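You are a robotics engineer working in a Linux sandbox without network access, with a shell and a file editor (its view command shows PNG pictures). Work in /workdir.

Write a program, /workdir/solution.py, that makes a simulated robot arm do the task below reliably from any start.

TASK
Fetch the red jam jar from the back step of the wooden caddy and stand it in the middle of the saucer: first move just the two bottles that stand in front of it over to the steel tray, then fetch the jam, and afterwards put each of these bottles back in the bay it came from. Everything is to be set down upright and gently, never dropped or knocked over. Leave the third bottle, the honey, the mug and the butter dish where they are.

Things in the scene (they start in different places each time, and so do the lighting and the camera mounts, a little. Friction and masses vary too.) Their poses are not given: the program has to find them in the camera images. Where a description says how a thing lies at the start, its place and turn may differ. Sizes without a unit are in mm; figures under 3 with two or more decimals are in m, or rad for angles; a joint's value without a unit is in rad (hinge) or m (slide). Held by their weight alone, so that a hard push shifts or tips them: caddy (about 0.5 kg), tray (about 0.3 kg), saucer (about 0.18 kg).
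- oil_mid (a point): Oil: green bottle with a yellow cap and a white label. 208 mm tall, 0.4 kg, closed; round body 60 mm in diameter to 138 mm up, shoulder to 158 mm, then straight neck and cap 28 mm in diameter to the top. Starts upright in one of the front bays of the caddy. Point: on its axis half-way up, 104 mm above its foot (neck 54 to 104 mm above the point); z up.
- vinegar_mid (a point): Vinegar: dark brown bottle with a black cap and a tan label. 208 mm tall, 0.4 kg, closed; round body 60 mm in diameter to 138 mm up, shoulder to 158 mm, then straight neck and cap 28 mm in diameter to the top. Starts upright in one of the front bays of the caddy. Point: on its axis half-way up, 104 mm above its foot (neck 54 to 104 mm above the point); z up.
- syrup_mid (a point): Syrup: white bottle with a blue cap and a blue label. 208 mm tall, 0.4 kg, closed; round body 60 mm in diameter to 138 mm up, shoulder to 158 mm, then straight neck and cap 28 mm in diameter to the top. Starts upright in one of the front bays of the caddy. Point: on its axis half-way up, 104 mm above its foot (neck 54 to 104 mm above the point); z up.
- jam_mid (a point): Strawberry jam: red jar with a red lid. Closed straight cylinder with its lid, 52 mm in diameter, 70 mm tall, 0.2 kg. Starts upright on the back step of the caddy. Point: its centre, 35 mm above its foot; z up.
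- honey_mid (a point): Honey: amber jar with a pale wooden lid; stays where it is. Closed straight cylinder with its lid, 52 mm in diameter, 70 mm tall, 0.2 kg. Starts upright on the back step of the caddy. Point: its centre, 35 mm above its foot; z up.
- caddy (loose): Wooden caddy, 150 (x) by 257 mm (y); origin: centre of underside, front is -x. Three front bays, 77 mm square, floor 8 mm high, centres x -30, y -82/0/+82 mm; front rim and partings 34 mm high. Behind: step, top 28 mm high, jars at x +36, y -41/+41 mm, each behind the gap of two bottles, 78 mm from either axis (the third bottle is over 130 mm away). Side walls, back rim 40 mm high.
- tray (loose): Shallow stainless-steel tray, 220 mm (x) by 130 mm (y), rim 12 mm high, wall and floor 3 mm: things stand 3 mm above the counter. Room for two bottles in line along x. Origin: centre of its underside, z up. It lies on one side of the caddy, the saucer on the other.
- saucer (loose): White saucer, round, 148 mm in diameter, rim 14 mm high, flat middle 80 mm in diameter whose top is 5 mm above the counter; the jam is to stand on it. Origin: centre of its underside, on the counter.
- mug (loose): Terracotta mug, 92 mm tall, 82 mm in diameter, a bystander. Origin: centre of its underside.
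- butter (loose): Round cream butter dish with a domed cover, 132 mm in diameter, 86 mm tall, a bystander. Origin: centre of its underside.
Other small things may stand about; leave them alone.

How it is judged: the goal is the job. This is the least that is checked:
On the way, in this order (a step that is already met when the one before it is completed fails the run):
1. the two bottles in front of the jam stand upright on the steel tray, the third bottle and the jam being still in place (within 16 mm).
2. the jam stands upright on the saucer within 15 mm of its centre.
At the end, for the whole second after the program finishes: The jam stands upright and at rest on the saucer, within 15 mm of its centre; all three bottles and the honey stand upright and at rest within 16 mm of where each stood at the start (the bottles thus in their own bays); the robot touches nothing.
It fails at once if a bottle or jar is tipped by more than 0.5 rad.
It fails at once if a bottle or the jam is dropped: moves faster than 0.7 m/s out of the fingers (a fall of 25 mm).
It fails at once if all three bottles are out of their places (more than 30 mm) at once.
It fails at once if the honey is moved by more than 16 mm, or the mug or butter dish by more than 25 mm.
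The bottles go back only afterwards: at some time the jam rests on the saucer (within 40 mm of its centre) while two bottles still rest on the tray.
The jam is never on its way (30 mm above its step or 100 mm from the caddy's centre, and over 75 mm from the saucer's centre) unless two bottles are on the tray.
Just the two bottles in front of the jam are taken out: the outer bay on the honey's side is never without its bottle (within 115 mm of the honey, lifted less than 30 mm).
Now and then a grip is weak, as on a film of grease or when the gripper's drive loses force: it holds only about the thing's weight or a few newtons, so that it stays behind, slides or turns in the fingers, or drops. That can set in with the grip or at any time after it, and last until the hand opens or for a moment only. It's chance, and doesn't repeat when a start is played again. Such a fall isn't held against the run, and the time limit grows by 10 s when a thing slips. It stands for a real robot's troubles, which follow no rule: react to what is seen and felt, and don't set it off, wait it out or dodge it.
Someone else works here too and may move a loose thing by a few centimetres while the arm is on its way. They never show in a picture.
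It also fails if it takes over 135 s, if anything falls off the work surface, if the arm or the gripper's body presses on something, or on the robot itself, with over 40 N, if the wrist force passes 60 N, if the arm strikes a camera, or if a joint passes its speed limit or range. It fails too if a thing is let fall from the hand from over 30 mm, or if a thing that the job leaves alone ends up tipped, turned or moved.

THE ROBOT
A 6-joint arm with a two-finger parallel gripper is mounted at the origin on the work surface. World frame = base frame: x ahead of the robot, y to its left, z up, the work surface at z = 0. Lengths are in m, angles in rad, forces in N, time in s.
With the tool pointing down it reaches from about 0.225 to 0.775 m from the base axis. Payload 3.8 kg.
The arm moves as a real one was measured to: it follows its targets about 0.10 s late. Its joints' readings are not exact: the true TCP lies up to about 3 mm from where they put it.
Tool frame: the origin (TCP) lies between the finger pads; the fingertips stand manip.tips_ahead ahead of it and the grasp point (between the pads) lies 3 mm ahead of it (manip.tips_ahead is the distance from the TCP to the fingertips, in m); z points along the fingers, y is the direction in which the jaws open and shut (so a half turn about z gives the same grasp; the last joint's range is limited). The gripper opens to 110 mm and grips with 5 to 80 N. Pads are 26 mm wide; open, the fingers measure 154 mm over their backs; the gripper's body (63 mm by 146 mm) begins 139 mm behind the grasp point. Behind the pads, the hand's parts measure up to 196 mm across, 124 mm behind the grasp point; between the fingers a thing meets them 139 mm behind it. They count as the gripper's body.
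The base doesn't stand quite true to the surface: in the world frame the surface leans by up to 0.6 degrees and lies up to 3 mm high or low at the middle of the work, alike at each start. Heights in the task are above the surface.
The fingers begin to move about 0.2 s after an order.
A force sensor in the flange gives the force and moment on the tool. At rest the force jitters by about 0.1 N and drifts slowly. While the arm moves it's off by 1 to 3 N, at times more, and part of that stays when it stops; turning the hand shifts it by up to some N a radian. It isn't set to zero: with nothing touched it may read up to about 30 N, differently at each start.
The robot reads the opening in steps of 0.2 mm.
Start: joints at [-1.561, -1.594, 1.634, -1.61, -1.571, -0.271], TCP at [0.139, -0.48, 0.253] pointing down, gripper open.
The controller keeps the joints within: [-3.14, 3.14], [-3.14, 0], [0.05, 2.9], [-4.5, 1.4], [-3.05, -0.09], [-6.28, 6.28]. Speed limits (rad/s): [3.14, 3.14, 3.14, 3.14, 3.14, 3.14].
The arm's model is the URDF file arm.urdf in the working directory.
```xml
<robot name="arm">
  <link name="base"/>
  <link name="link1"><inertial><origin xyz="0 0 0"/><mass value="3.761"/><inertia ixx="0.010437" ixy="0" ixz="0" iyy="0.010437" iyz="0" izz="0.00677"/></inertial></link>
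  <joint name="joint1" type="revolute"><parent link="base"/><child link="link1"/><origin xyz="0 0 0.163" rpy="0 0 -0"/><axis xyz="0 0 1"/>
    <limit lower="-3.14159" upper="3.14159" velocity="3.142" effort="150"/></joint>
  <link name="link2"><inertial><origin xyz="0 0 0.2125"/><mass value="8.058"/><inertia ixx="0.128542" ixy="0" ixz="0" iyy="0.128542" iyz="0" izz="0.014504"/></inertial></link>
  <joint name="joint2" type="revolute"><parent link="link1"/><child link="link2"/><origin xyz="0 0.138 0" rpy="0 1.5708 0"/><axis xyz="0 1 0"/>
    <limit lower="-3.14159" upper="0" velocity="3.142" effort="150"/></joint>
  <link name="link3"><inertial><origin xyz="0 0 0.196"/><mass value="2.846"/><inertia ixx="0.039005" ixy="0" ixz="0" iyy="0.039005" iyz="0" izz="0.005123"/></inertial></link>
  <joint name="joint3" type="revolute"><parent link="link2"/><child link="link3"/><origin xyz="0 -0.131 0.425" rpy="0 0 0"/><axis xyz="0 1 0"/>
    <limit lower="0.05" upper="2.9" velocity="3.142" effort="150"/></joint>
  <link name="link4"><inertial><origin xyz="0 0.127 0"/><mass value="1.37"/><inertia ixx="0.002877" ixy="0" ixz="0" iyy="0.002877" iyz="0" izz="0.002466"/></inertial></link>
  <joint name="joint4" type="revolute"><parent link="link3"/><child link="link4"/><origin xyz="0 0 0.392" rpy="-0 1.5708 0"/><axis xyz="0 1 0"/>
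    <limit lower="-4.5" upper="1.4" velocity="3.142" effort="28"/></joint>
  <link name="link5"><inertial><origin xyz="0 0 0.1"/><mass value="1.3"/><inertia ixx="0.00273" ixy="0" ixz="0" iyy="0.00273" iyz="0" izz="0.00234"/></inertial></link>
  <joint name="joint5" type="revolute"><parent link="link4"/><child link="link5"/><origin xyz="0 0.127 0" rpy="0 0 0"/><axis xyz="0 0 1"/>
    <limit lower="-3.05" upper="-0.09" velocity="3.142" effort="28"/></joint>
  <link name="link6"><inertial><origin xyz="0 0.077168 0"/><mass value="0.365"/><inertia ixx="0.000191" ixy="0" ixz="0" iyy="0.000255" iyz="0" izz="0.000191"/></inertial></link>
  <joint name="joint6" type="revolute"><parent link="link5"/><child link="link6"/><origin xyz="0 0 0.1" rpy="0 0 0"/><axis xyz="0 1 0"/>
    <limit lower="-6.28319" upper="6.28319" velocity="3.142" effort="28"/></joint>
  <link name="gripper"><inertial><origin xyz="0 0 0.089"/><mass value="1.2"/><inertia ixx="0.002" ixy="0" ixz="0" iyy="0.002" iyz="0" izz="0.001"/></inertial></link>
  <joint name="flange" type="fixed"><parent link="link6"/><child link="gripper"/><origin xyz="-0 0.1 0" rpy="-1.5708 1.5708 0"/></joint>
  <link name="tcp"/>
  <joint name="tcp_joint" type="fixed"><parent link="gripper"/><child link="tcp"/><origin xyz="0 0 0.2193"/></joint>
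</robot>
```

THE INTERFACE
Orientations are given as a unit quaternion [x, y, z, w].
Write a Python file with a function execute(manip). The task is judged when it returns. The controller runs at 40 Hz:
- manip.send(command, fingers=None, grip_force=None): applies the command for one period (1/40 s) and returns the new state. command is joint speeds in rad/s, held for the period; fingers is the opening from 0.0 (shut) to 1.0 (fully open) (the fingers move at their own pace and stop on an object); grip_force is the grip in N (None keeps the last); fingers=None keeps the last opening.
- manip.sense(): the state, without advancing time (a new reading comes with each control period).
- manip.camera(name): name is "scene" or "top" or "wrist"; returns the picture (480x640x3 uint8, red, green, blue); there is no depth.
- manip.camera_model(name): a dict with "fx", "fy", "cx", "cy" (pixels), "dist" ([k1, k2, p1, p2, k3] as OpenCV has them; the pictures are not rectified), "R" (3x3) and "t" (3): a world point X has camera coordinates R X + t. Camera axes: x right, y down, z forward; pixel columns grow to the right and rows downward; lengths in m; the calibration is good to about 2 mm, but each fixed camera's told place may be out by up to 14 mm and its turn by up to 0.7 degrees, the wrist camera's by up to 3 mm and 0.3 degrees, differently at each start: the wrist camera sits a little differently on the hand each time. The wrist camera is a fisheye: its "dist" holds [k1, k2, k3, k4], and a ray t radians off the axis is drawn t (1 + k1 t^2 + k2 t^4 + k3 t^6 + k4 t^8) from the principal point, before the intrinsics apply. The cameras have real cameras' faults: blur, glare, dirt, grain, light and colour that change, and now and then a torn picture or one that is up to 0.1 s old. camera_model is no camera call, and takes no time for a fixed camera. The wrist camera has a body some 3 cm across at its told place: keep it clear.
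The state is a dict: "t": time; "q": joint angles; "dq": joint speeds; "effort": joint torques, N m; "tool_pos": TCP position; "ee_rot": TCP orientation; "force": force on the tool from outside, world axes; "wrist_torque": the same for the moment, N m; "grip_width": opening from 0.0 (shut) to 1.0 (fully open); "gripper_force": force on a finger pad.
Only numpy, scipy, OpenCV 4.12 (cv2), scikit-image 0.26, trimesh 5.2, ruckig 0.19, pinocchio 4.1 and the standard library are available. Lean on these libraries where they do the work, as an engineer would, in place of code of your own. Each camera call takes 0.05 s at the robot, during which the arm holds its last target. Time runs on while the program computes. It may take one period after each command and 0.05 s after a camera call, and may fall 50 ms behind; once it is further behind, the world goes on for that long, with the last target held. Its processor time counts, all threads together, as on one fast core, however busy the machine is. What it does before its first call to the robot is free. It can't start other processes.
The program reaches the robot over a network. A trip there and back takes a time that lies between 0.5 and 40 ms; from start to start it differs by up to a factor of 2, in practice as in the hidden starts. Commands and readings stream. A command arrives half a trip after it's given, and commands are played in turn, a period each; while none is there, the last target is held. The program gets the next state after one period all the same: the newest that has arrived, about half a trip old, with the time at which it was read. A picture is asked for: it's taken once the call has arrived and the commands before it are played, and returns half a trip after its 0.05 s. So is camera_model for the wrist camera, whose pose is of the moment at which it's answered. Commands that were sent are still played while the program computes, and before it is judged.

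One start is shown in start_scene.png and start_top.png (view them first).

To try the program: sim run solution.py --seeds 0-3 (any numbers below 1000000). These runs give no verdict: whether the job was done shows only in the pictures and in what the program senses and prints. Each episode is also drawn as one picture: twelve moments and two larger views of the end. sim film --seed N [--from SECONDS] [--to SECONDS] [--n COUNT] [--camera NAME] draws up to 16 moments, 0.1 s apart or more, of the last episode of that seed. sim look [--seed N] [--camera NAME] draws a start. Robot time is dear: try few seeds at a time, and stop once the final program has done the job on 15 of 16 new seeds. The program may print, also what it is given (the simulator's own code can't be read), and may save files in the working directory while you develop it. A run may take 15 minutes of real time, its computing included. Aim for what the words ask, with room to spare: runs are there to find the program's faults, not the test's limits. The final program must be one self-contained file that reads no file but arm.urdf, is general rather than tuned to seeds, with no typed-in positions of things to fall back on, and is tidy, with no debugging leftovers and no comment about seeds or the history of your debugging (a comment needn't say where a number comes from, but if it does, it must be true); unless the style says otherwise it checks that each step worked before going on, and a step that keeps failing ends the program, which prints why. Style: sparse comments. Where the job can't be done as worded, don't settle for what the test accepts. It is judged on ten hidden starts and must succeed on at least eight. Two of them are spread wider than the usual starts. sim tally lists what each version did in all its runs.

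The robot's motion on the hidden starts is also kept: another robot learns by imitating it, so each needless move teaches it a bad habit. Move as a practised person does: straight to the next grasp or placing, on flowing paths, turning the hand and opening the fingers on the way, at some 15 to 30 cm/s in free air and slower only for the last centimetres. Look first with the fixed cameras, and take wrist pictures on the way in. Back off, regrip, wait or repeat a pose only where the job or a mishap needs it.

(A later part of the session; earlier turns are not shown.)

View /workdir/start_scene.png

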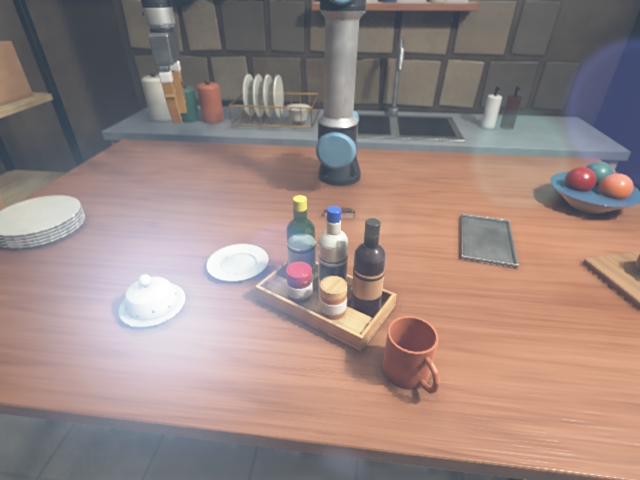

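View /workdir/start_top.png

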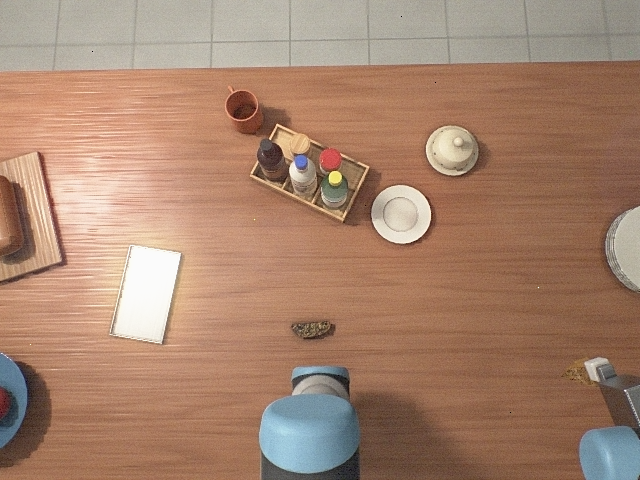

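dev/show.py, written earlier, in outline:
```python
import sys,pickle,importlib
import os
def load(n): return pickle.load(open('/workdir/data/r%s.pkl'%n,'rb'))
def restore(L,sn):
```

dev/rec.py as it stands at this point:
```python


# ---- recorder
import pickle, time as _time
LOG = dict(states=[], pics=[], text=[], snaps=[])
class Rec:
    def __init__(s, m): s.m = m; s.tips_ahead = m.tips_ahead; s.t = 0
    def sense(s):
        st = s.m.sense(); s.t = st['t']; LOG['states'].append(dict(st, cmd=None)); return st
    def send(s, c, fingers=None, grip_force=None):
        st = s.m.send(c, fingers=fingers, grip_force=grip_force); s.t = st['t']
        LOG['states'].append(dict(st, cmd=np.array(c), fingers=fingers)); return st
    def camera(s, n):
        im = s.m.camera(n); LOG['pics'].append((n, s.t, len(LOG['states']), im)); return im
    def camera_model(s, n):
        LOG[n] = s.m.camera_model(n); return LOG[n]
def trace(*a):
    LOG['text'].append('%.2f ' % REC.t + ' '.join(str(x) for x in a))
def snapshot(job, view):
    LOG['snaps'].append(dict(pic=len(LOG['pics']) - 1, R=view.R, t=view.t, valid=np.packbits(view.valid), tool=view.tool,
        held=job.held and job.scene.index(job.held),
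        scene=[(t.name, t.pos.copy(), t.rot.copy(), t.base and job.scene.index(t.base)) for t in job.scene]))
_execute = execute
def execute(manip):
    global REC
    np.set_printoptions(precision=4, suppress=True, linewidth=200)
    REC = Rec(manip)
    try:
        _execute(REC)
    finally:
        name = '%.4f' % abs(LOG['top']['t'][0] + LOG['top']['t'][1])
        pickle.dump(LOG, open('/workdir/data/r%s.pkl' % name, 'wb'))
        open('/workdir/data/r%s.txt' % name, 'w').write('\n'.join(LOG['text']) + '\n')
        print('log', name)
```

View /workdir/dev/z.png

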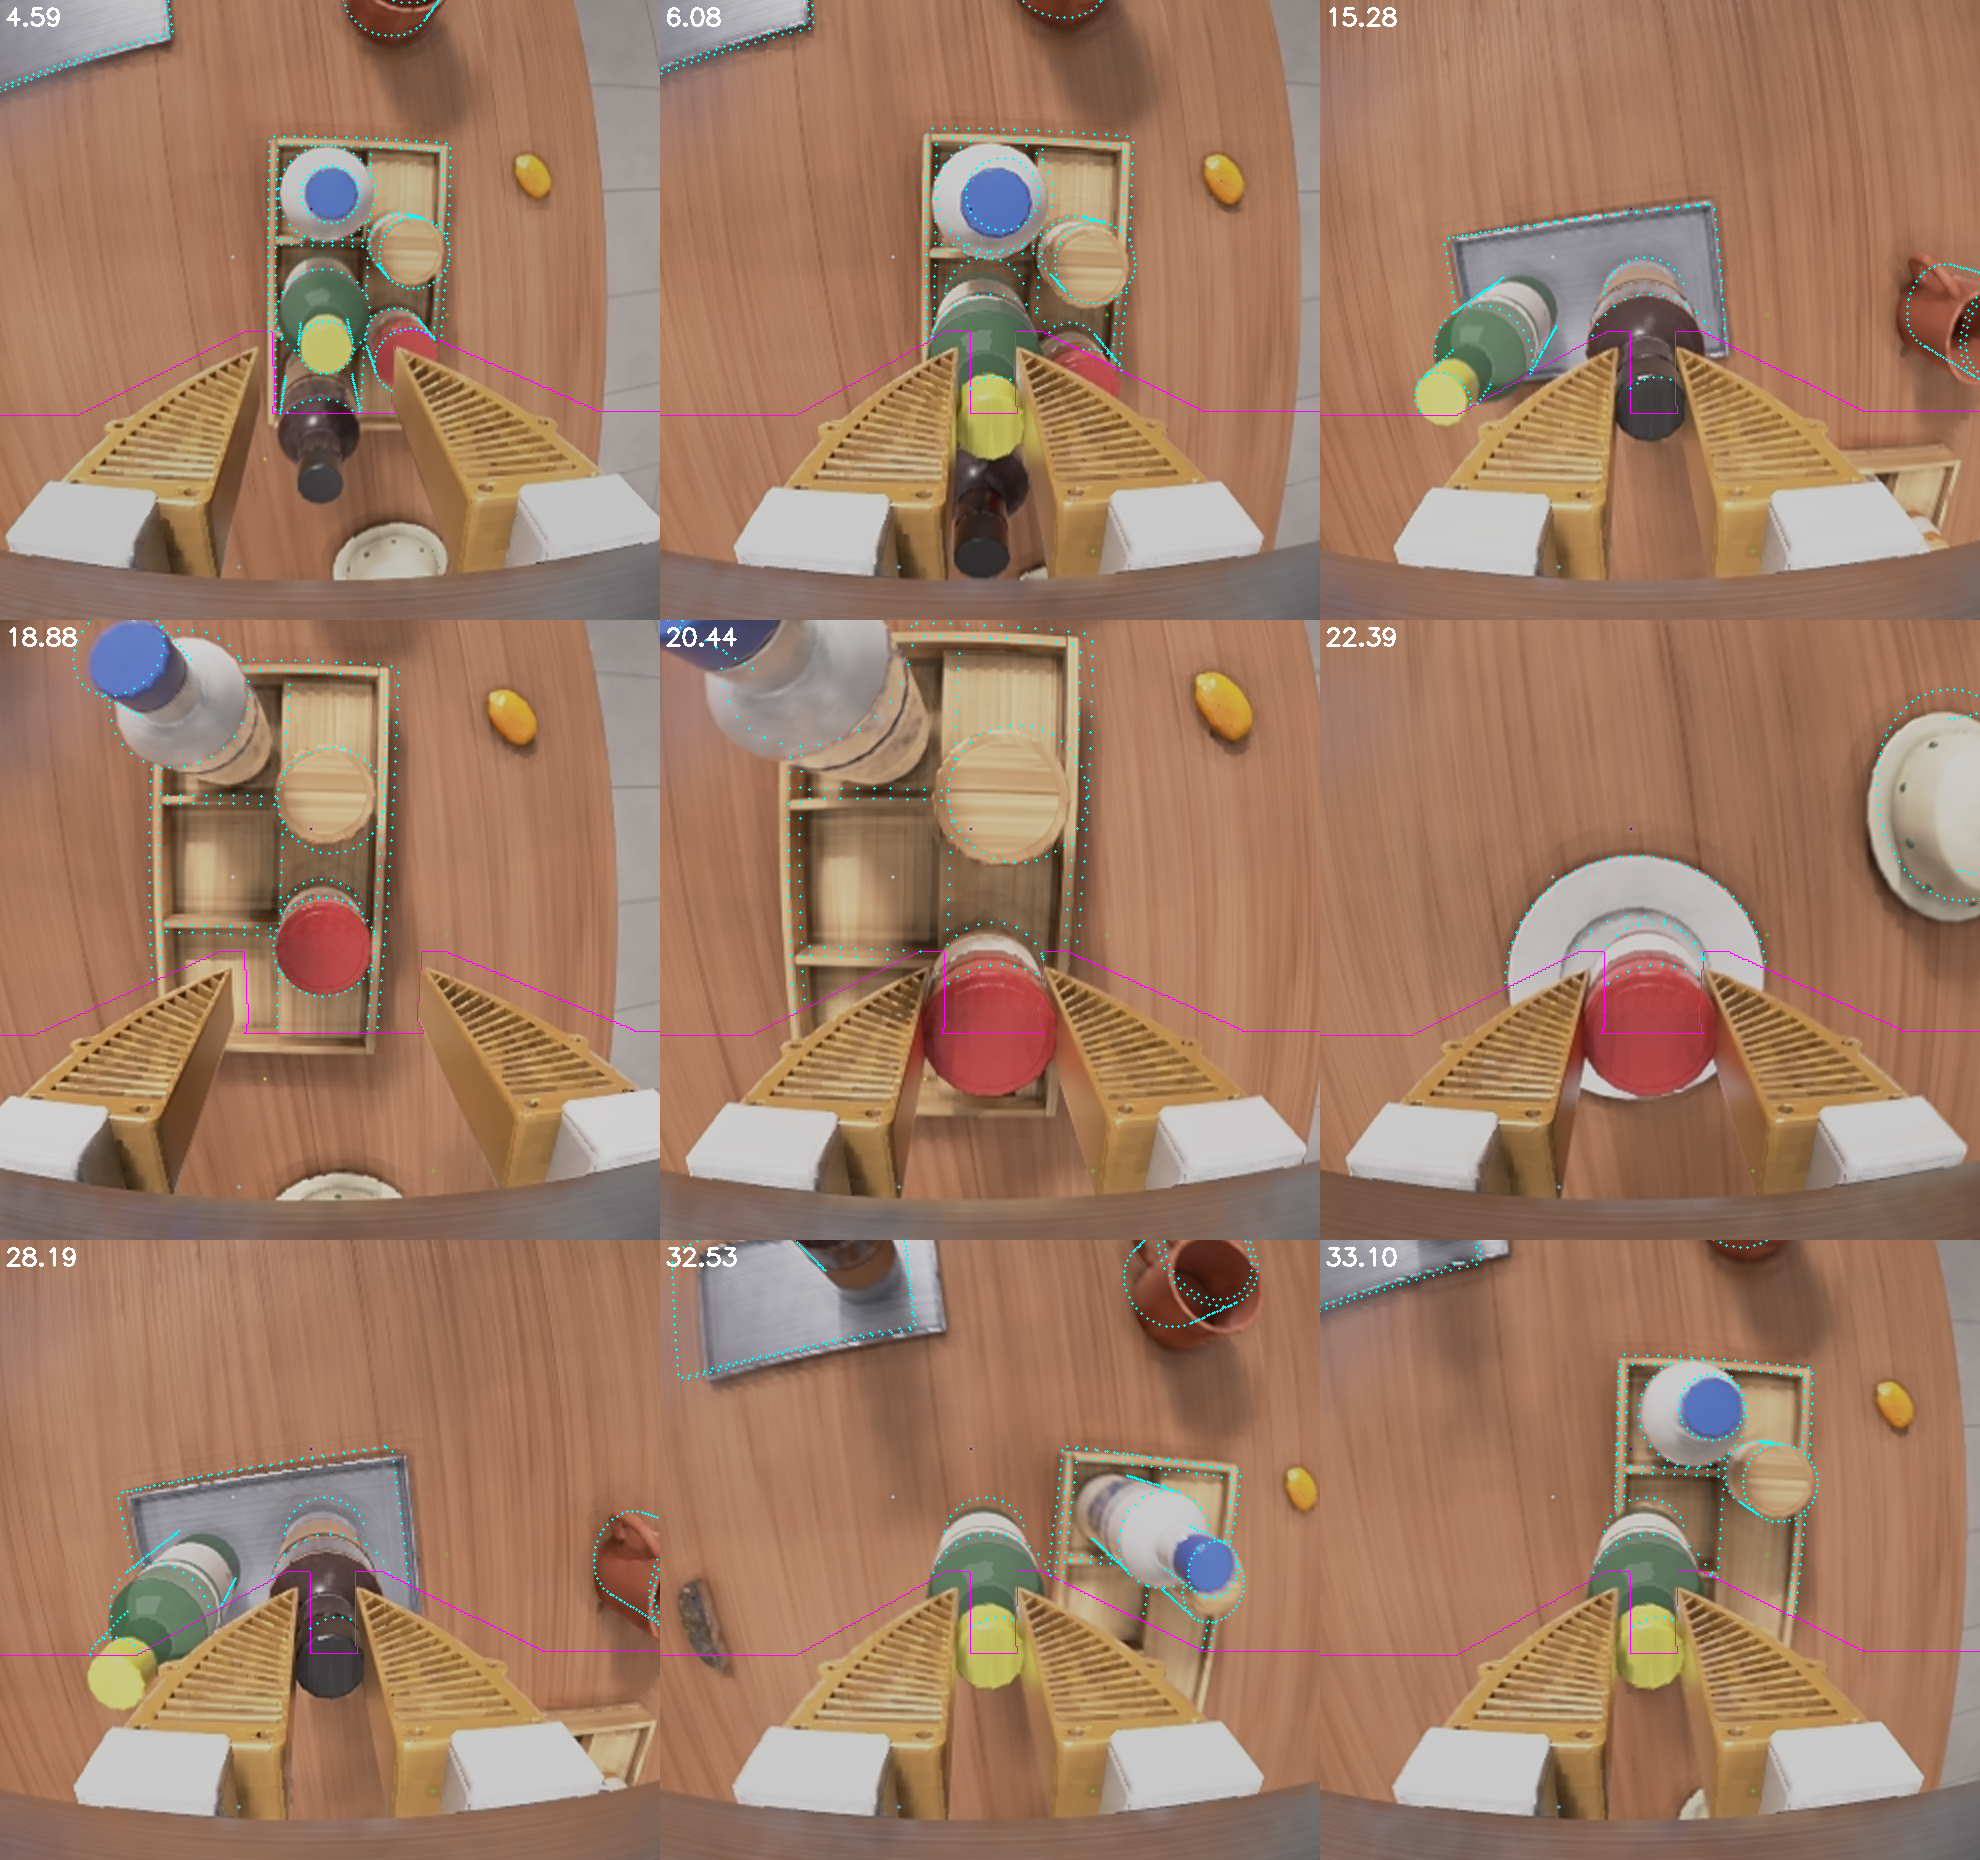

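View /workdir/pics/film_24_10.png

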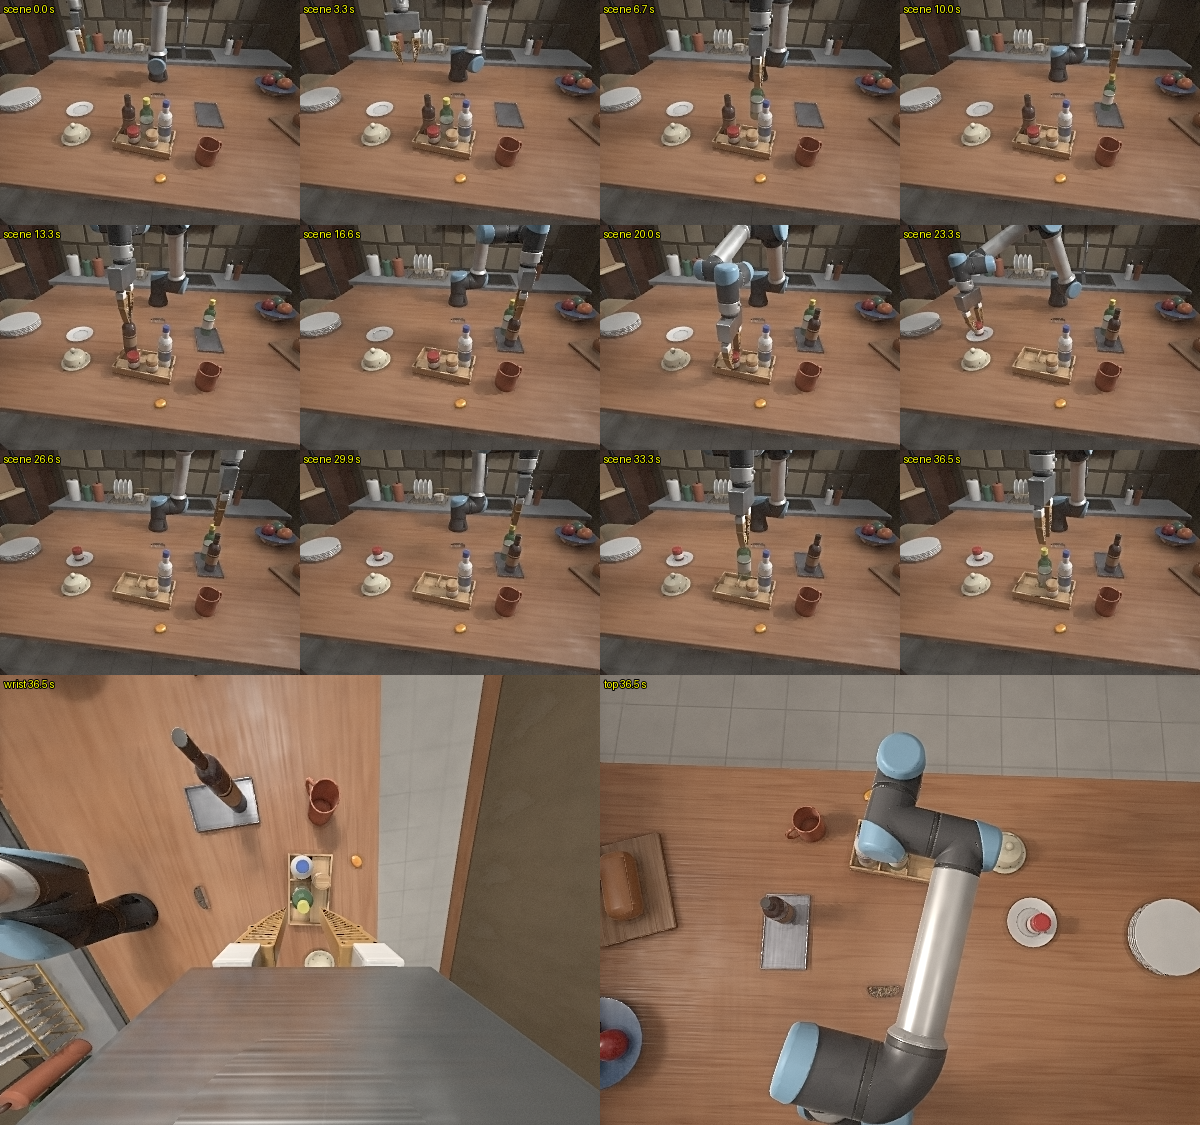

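```bash
cd /workdir; cat > dev/plot.py <<'E'
import sys,pickle,cv2,numpy as np
L=pickle.load(open('/workdir/data/r%s.pkl'%sys.argv[1],'rb'))
S=L['states']; t=np.array([s['t'] for s in S])
t0,t1=(float(sys.argv[2]),float(sys.argv[3])) if len(sys.argv)>2 else (0,t[-1])
g=lambda k:np.array([s[k] for s in S],float).reshape(len(S),-1)
k=np.r_[True,np.diff(t)>1e-4]; P=g('tool_pos')
V=np.zeros(len(t)); V[k]=np.linalg.norm(np.gradient(P[k],t[k],axis=0),axis=1); V=np.interp(t,t[k],V[k])
m=(t>=t0)&(t<=t1)
F=g('force'); T=g('wrist_torque')
rows=[('z',P[:,2:]),('speed',V[:,None]),('F',F-np.median(F[m],0)),('T',T-np.median(T[m],0)),('width',g('grip_width')*110),('gf',g('gripper_force'))]
W,H=1800,190; im=np.full((H*len(rows)+20,W,3),255,np.uint8)
X=lambda x:(60+(x-t0)/(t1-t0)*(W-70))
for s in np.arange(np.ceil(t0),t1,1 if t1-t0>8 else .5):
    cv2.line(im,(int(X(s)),0),(int(X(s)),H*len(rows)),(225,225,225)); cv2.putText(im,'%g'%s,(int(X(s))-6,H*len(rows)+14),0,.4,(0,0,0))
for p in L['pics']: cv2.line(im,(int(X(p[1])),0),(int(X(p[1])),2*H),(0,200,255))
for i,(n,y) in enumerate(rows):
    lo,hi=y[m].min(),y[m].max()+1e-9
    Y=lambda v:(i+1)*H-8-(v-lo)/(hi-lo)*(H-16)
    for v in np.linspace(lo,hi,5): cv2.putText(im,'%.3g'%v,(0,int(Y(v))+3),0,.38,(0,0,0)); cv2.line(im,(55,int(Y(v))),(W,int(Y(v))),(235,235,235))
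    cv2.putText(im,n,(70,i*H+20),0,.6,(0,0,0))
    for j in range(y.shape[1]): cv2.polylines(im,[np.c_[X(t[m]),Y(y[m,j])].astype(np.int32)],False,[(0,0,255),(0,160,0),(255,0,0)][j if y.shape[1]>1 else 2],1,cv2.LINE_AA)
cv2.imwrite('/workdir/dev/p.png',im)
E
python dev/plot.py 0.5048
python - <<'E'
import pickle,numpy as np
np.set_printoptions(precision=4,suppress=True,linewidth=200)
L=pickle.load(open('/workdir/data/r0.5048.pkl','rb'))
for a,b in((4.0,4.35),(5.1,6.3),(8.9,9.6),(27.7,28.6)):
  for s in L['states']:
    if a<s['t']<b: print('%.3f'%s['t'],s['cmd'] is None,s['tool_pos'],s['force'].round(1),round(s['grip_width']*110,1),round(s['gripper_force'],1))
  print()
E
```

View /workdir/dev/p.png

```text
4.008 False [ 0.5514 -0.0878  0.2913] [ 5.4 10.3  7.1] 60.0 0.0
4.033 False [ 0.5566 -0.0828  0.2918] [ 6.1 10.2  6.3] 60.0 0.0
4.058 False [ 0.5619 -0.0778  0.2923] [5.8 9.9 6.5] 60.0 0.0
4.083 False [ 0.5671 -0.0728  0.2928] [ 5.8 10.7  6.6] 60.0 0.0
4.142 True [ 0.5788 -0.0617  0.2939] [ 9.3 14.1  6.4] 60.0 0.0
4.167 False [ 0.5823 -0.0582  0.2941] [ 8.9 13.3  7.8] 60.0 0.0
4.192 False [ 0.5848 -0.0557  0.2942] [5.4 9.6 6.7] 60.0 0.0
4.217 False [ 0.5875 -0.0531  0.2944] [3.6 9.1 6.8] 60.0 0.0
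4.242 False [ 0.5909 -0.05    0.2948] [3.9 9.1 7.2] 60.0 0.0
4.267 False [ 0.595  -0.0462  0.2952] [4.6 9.8 7. ] 60.0 0.0
4.292 False [ 0.5996 -0.042   0.2956] [4.5 9.6 7.8] 60.0 0.0
4.317 False [ 0.6046 -0.0376  0.2958] [ 4.3 10.1  7.2] 60.0 0.0
4.342 False [ 0.6097 -0.0329  0.2959] [4.9 9.5 7.2] 60.0 0.0

5.108 False [0.6544 0.0099 0.2299] [6.  9.5 6.8] 60.0 0.0
5.133 False [0.6544 0.01   0.2269] [5.4 9.8 7. ] 60.0 0.0
5.158 False [0.6544 0.0099 0.2239] [ 5.1 10.   7.4] 60.0 0.0
5.183 False [0.6544 0.0099 0.2209] [ 5.5 10.7  6.7] 60.0 0.0
5.208 False [0.6544 0.0099 0.2178] [ 5.4 10.4  7.3] 60.0 0.0
5.233 False [0.6544 0.0099 0.2148] [5.8 9.7 7.3] 60.0 0.0
5.258 False [0.6544 0.01   0.2118] [ 5.9 10.   7. ] 60.0 0.0
5.283 False [0.6544 0.0099 0.2088] [5.7 9.6 7.4] 60.0 0.0
5.308 False [0.6544 0.0099 0.2059] [6.5 9.9 7.2] 60.0 0.0
5.333 False [0.6544 0.01   0.203 ] [6.6 9.7 6.9] 60.0 0.0
5.358 False [0.6543 0.01   0.2003] [6.1 9.9 6.1] 60.0 0.0
5.383 False [0.6543 0.01   0.1979] [ 6.5 10.   5.8] 60.0 0.0
5.408 False [0.6542 0.01   0.196 ] [ 6.5 10.6  6. ] 60.0 0.0
5.433 False [0.6542 0.01   0.1945] [ 6.4 10.6  5.8] 60.0 0.0
5.458 False [0.6542 0.01   0.1934] [ 6.2 10.   6.1] 60.0 0.0
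5.483 False [0.6542 0.01   0.1928] [ 6.2 10.3  6.8] 60.0 0.0
5.508 False [0.6542 0.01   0.1924] [ 6.2 10.4  6.9] 60.0 0.0
5.533 False [0.6543 0.01   0.1922] [ 5.9 10.2  7. ] 60.0 0.0
5.558 False [0.6543 0.01   0.1921] [ 5.5 10.2  7.2] 60.0 0.0
5.583 False [0.6543 0.01   0.192 ] [ 5.7 10.2  7.3] 60.0 0.0
5.608 False [0.6543 0.01   0.192 ] [ 5.8 10.2  7.5] 60.0 0.0
5.633 False [0.6543 0.01   0.192 ] [ 5.8 10.1  7.5] 58.4 0.0
5.658 False [0.6544 0.01   0.192 ] [ 5.5 10.3  7.4] 53.1 0.0
5.683 False [0.6544 0.01   0.192 ] [ 5.6 10.1  7.4] 45.9 0.0
5.708 False [0.6544 0.01   0.192 ] [ 5.9 10.1  7.6] 37.2 0.0
5.733 False [0.6544 0.01   0.192 ] [ 5.6 10.2  6.8] 27.9 1.4
5.758 False [0.6544 0.01   0.192 ] [ 4.1 10.5  8.6] 25.5 22.0
5.783 False [0.6543 0.01   0.192 ] [ 5.  10.3  7.8] 25.5 22.0
5.808 False [0.6543 0.01   0.192 ] [ 5.1 10.2  6.9] 25.5 22.0
5.833 False [0.6542 0.01   0.1921] [ 5.8 10.   3.3] 25.5 22.0
5.858 False [0.6541 0.01   0.1923] [ 6.  10.2  2.1] 25.5 22.0
5.883 False [0.654  0.01   0.1928] [ 5.8 10.6  1.5] 25.5 22.0
5.908 False [0.654  0.01   0.1938] [ 6.1 10.9  1.1] 25.5 22.0
5.933 False [0.6539 0.01   0.1953] [ 6.2 10.6  1.4] 25.5 22.0
5.958 False [0.6539 0.01   0.1973] [ 6.3 10.4  0.8] 25.5 22.0
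5.983 False [0.6539 0.01   0.1998] [ 5.8 10.7  1.2] 25.5 22.0
6.008 False [0.6539 0.01   0.2028] [ 5.6 10.5  1. ] 25.5 22.0
6.033 False [0.654  0.01   0.2063] [ 6.3 10.9  1.8] 25.5 22.0
6.058 False [0.654  0.01   0.2101] [ 5.4 10.2  2.7] 25.5 22.0
6.083 False [0.6541 0.01   0.2139] [ 6.1 10.4  3.1] 25.5 22.0
6.142 True [0.6538 0.01   0.2218] [5.7 9.9 4.4] 25.5 22.0
6.167 False [0.6537 0.01   0.2242] [5.9 9.6 5.1] 25.5 22.0
6.192 False [0.6534 0.01   0.2257] [6.9 9.5 3.3] 25.5 22.0
6.217 False [0.6527 0.0101 0.227 ] [7.3 9.9 1.5] 25.5 22.0
6.242 False [0.6515 0.0102 0.2284] [ 7.8 10.   1.2] 25.5 22.0
6.267 False [0.6497 0.0103 0.2299] [8.4 9.1 1.6] 25.5 22.0
6.292 False [0.6473 0.0105 0.2317] [8.3 9.  1.7] 25.5 22.0

8.908 False [0.378  0.3165 0.188 ] [ 5.6 10.   3.4] 25.5 22.0
8.933 False [0.378  0.3165 0.1873] [5.8 9.9 3.4] 25.5 22.0
8.958 False [0.378  0.3165 0.1867] [ 5.8 10.1  3.5] 25.5 22.0
8.983 False [0.3781 0.3165 0.1861] [ 6.2 10.1  3.6] 25.5 22.0
9.008 False [0.3781 0.3165 0.1855] [ 6.2 10.3  3.6] 25.5 22.0
9.033 False [0.3781 0.3165 0.1849] [ 3.9  9.3 15.6] 25.5 22.0
9.058 False [0.3783 0.3167 0.1846] [ 3.6  9.  21.4] 25.5 22.0
9.083 False [0.3784 0.3168 0.1845] [ 3.3  8.9 23. ] 25.5 22.0
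9.108 False [0.3784 0.3167 0.1847] [ 5.5  9.4 12.2] 25.5 22.0
9.133 False [0.3783 0.3167 0.1847] [5.6 9.6 8.7] 25.5 22.0
9.158 False [0.3782 0.3166 0.1848] [5.9 9.7 7.3] 25.5 22.0
9.183 False [0.3781 0.3166 0.1848] [6.2 9.4 6.4] 25.5 22.0
9.208 False [0.3781 0.3165 0.1848] [6.1 9.7 6. ] 25.5 22.0
9.233 False [0.3781 0.3165 0.1848] [6.5 9.7 6. ] 25.5 22.0
9.258 False [0.3781 0.3165 0.1848] [6.2 9.8 5.9] 25.5 22.0
9.283 False [0.3781 0.3165 0.1848] [ 5.8 10.3  8.3] 27.1 2.3
9.308 False [0.3781 0.3165 0.1849] [6.1 9.7 6.9] 32.3 0.0
9.333 False [0.3781 0.3165 0.1849] [6.2 9.6 6.7] 39.8 0.0
9.358 False [0.3781 0.3165 0.1849] [6.1 9.7 6.9] 47.7 0.0
9.383 False [0.3781 0.3165 0.1849] [6.2 9.6 6.6] 52.7 0.0
9.408 False [0.378  0.3165 0.185 ] [5.9 9.7 6.4] 55.8 0.0
9.433 False [0.378  0.3165 0.1854] [5.8 9.8 6. ] 57.4 0.0
9.458 False [0.3779 0.3165 0.1861] [6.  9.9 5.4] 58.4 0.0
9.483 False [0.3779 0.3165 0.1872] [6.2 9.3 4.9] 59.2 0.0
9.508 False [0.3779 0.3164 0.1887] [6.  9.7 5.1] 59.4 0.0
9.533 False [0.3779 0.3164 0.1908] [ 6.  10.6  5.1] 59.6 0.0
9.558 False [0.3779 0.3164 0.1933] [ 5.7 10.5  4.8] 59.8 0.0
9.583 False [0.3779 0.3164 0.1963] [ 5.8 10.1  4.9] 59.8 0.0

27.717 False [0.474  0.3249 0.187 ] [5.9 9.9 7.2] 60.0 0.0
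27.742 False [0.474  0.3249 0.187 ] [ 6.1 10.   7.4] 58.4 0.0
27.767 False [0.474 0.325 0.187] [6.  9.8 7.3] 53.1 0.0
27.792 False [0.474 0.325 0.187] [ 6.1 10.   7.3] 45.9 0.0
27.817 False [0.474 0.325 0.187] [6.3 9.9 7.4] 37.2 0.0
27.842 False [0.4742 0.3249 0.1871] [7.2 9.8 8.1] 27.9 0.5
27.867 False [0.4741 0.3249 0.187 ] [ 6.5 10.5  2.9] 25.5 22.0
27.892 False [0.4738 0.3249 0.1868] [ 4.  10.2  6.8] 25.5 22.0
27.917 False [0.4738 0.3249 0.1868] [ 6.2 10.   3.4] 25.5 22.0
27.942 False [0.4738 0.3249 0.1868] [ 6.2 10.1  1.7] 25.5 22.0
27.967 False [0.4737 0.3249 0.1871] [ 6.1 10.   1.3] 25.5 22.0
27.992 False [0.4737 0.3248 0.1878] [ 6.  10.2  1.2] 25.5 22.0
28.017 False [0.4736 0.3248 0.1888] [5.6 9.5 1. ] 25.5 22.0
28.042 False [0.4736 0.3248 0.1904] [5.8 9.9 0.2] 25.5 22.0
28.067 False [0.4736 0.3248 0.1924] [ 6.1 10.4  0.4] 25.5 22.0
28.092 False [0.4736 0.3248 0.1949] [ 6.2  9.9 -0.5] 25.5 22.0
28.117 False [0.4736 0.3248 0.1979] [6.1 8.9 0.3] 25.5 22.0
28.142 False [0.4736 0.3248 0.2014] [6.3 9.5 0.6] 25.5 22.0
28.167 False [0.4736 0.3248 0.2053] [6.2 9.6 2.2] 25.5 22.0
28.192 False [0.4737 0.3248 0.2094] [5.3 9.8 2.8] 25.5 22.0
28.250 True [0.474  0.3249 0.2182] [ 5.9 10.4  5.3] 25.5 22.0
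28.275 False [0.4742 0.3249 0.2208] [ 6.2 10.3  5.5] 25.5 22.0
28.300 False [0.4743 0.3248 0.2226] [ 6.  10.4  2.7] 25.5 22.0
28.325 False [0.4743 0.3246 0.2237] [5.4 9.1 6. ] 25.5 22.0
28.350 False [0.4745 0.3247 0.2238] [6.2 9.8 4.9] 25.5 22.0
28.375 False [0.4745 0.3247 0.223 ] [ 6.9 10.3  2.1] 25.5 22.0
28.400 False [0.4743 0.3247 0.2221] [ 5.9 10.9  1.2] 25.5 22.0
28.425 False [0.4741 0.3247 0.2213] [ 5.8 10.4  1.2] 25.5 22.0
28.450 False [0.474  0.3247 0.2208] [6.  9.8 1.9] 25.5 22.0
28.475 False [0.474  0.3247 0.2206] [ 6.2 10.   2. ] 25.5 22.0
28.500 False [0.474  0.3247 0.2205] [ 6.3 10.2  2.3] 25.5 22.0
28.525 False [0.474  0.3248 0.2204] [ 5.3 10.1  3.9] 27.1 2.3
28.550 False [0.4741 0.3248 0.2205] [ 6.2 10.1  7.2] 32.3 0.0
28.575 False [0.4742 0.3248 0.2207] [ 6.3 10.3  7.1] 39.8 0.0
```

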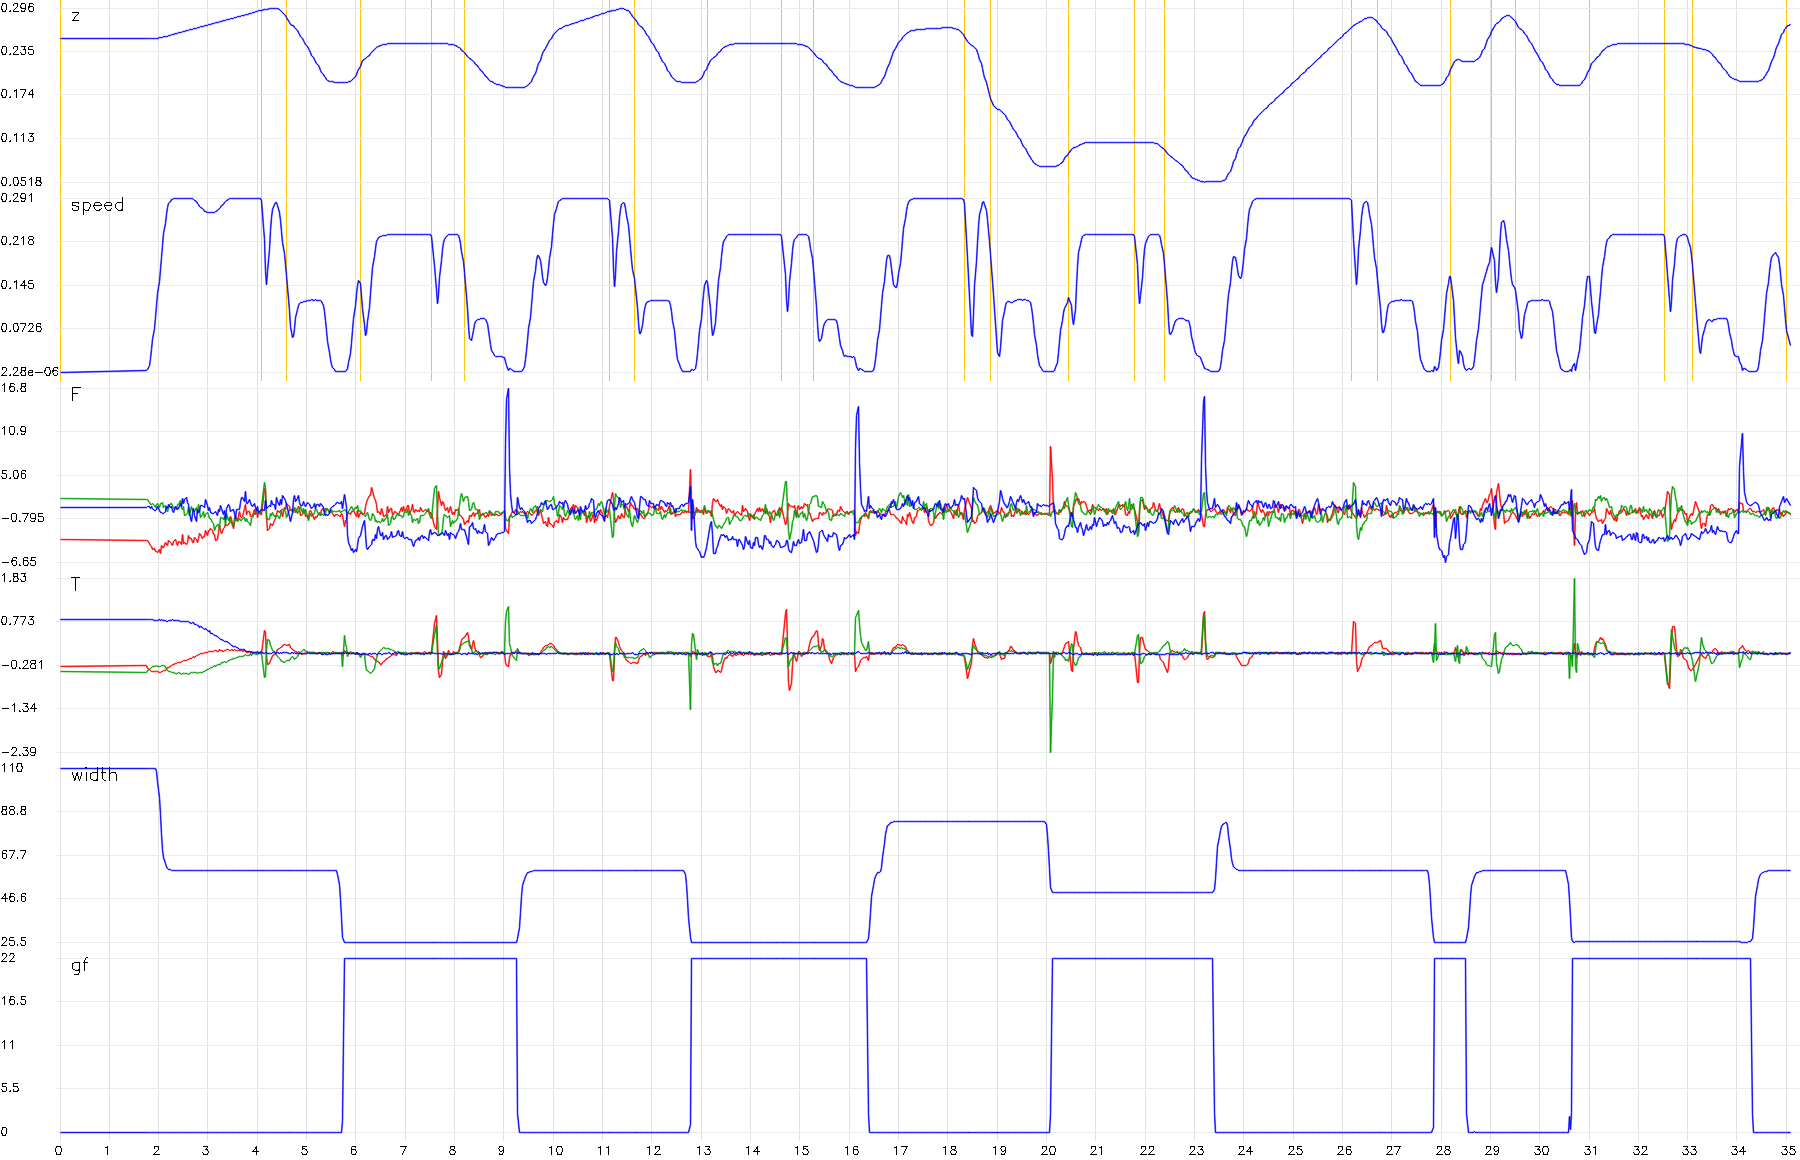

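```bash
cd /workdir/dev; cat > t2.py <<'E'
from show import *
np.set_printoptions(precision=1,suppress=True,linewidth=200)
L=load('0.5048'); S=L['states']; T=np.array([s['t'] for s in S]); P=np.array([s['tool_pos'] for s in S])
def parts(w):
    inner=w/2-.002
    out=[corners_of((-0.024,0.03),(-.073,0,.073),(-.136,-.16))]
    for side in (-1,1):
        out.append(np.vstack([corners_of((-0.016,0.016),side*(inner+np.array([0,0.010])),(0.025,)),corners_of((-0.017,0.017),side*(inner+np.array([0,0.05])),(-0.075,-0.125))]))
    return out
def get(sn,back):
    v,sc,img,t=restore(L,sn); k=L['pics'][sn['pic']][2]
    p=along(P,T,T[k]-back); d=p-P[k]
    v.t=v.t-v.R@d; v.eye=v.eye+d; pos,rot=v.tool; pos=pos+d
    if sn['held'] is not None: sc[sn['held']].pos+=d
    v.find_edges([pos+q@rot.T for q in parts(S[k]['grip_width']*.11)])
    return v,sc,img,t,(P[k-1]-P[k-2])/.025
if __name__=='__main__':
  for back in (0.03,0.05,0.06,0.07,0.085):
    print(back)
    for name,idx,lim in (('caddy',5,28),('tray',6,28)):
        R=[]
        for sn in L['snaps']:
            v,sc,img,t,vel=get(sn,back)
            if t>lim or np.linalg.norm(sc[idx].pos[:2]-v.tool[0][:2])>.2: continue
            m=locate(v,sc[idx],sc,.02); R.append(np.r_[sc[idx].pos[:2],m.dz,sc[idx].yaw,m.score,vel]*1000)
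        R=np.array(R); print(name,R[:,:4].mean(0),R[:,:4].std(0))
        if back==.06: print(R)
  ims=[]
  for i in (1,11,12,4):
    v,sc,img,t,vel=get(L['snaps'][i],.06); m=locate(v,sc[5],sc,.02); shift_things(sc,np.zeros(3),np.r_[0,0,m.dz,0,0,0])
    ims.append(draw(img,v,sc,3)[220:1150,480:1440])
  cv2.imwrite('z.png',np.vstack([np.hstack(ims[:2]),np.hstack(ims[2:])])[...,::-1])
E
python t2.py
```

View /workdir/dev/z.png

```text
0.03
caddy [ 681.3   -4.6   -2.7 -166.8] [1.5 3.  3.3 4.2]
tray [428.3 315.6  -1.4   2.7] [ 2.2  1.5  2.  11.4]
0.05
caddy [ 680.1   -3.5   -3.1 -166. ] [0.8 0.9 2.4 3.4]
tray [429.1 311.9  -1.4  -1.7] [ 3.1  0.8  1.8 18.3]
0.06
caddy [ 679.5   -3.1   -2.9 -166.2] [1.3 1.1 2.1 3.4]
[[ 678.    -5.6   -3.2 -161.4  669.7  209.7  199.5   19.3]
 [ 679.1   -3.9   -3.3 -164.8  744.6  101.4   92.1 -102.4]
 [ 679.3   -3.2   -5.3 -168.6  760.5    3.3   -0.6  153.8]
 [ 677.1   -2.6   -4.6 -162.9  664.4  160.8 -240.4   23.6]
 [ 679.9   -3.3   -2.9 -163.7  706.    49.5 -116.1 -105.3]
 [ 681.8   -2.9    2.4 -163.6  726.4    3.6   -0.6  154.1]
 [ 679.2   -3.    -3.1 -170.4  753.8  144.  -229.3  -99.2]
 [ 680.4   -2.    -2.1 -171.1  733.3   29.7  -35.7 -201.6]
 [ 680.5   -1.8   -3.8 -169.4  670.2  -36.7  -64.1   96. ]]
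tray [429.1 309.7  -2.   -7.4] [ 3.7  1.5  1.2 29.5]
[[ 435.   310.4   -1.7   -7.3  879.4 -126.   192.1   -0.1]
 [ 432.8  310.5   -2.2  -10.1  844.8  -92.   127.1  -80.9]
 [ 429.4  311.6   -0.2   19.8  640.5  -80.1  215.7    0.3]
 [ 426.2  306.9   -1.7  -68.9  646.4  -55.4  152.3  -83.8]
 [ 426.4  308.5   -4.3   11.1  687.7    0.5  282.5   65.4]
 [ 424.8  310.1   -1.7   10.9  613.6   -4.6  144.6  -76.4]]
0.07
caddy [ 678.9   -2.4   -2.6 -164.7] [2.  2.3 2.1 4.1]
tray [430.2 308.6  -1.1   4.6] [ 4.1  1.4  2.  11.3]
0.085
caddy [ 677.7   -2.1   -2.5 -165.8] [3.1 4.1 2.5 3.2]
tray [431.  305.   -1.2  -5.1] [ 4.9  1.9  2.3 31.4]
```

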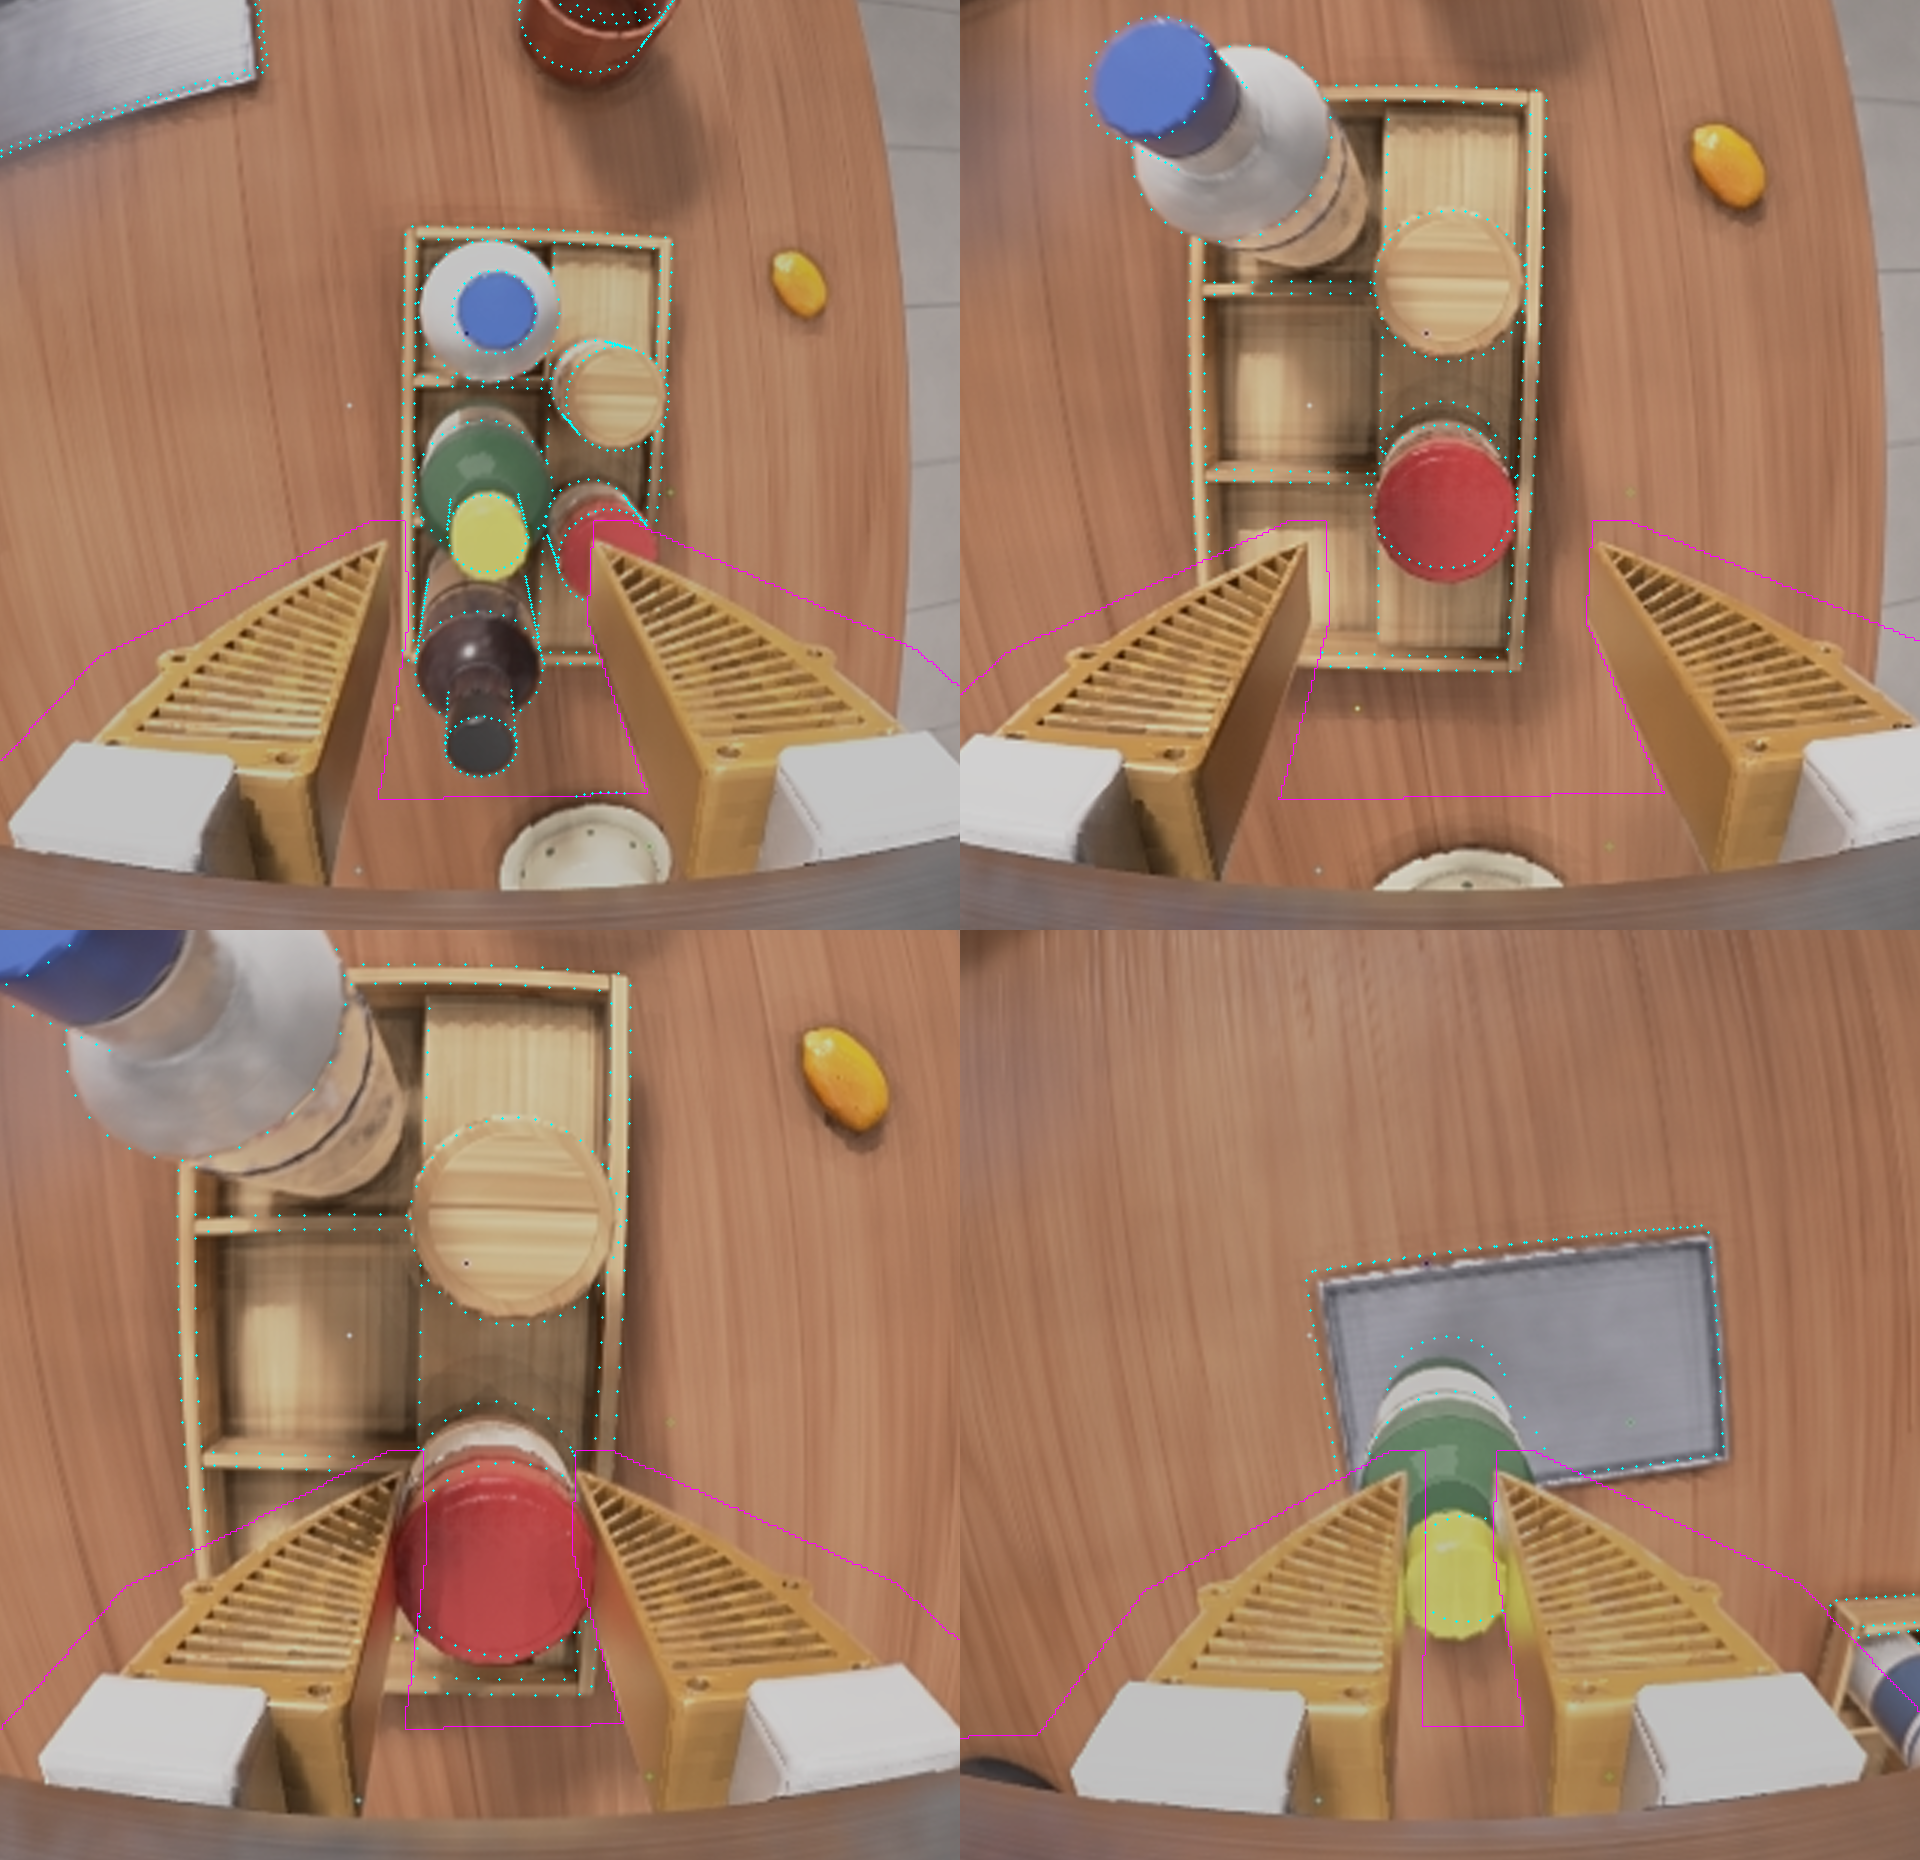

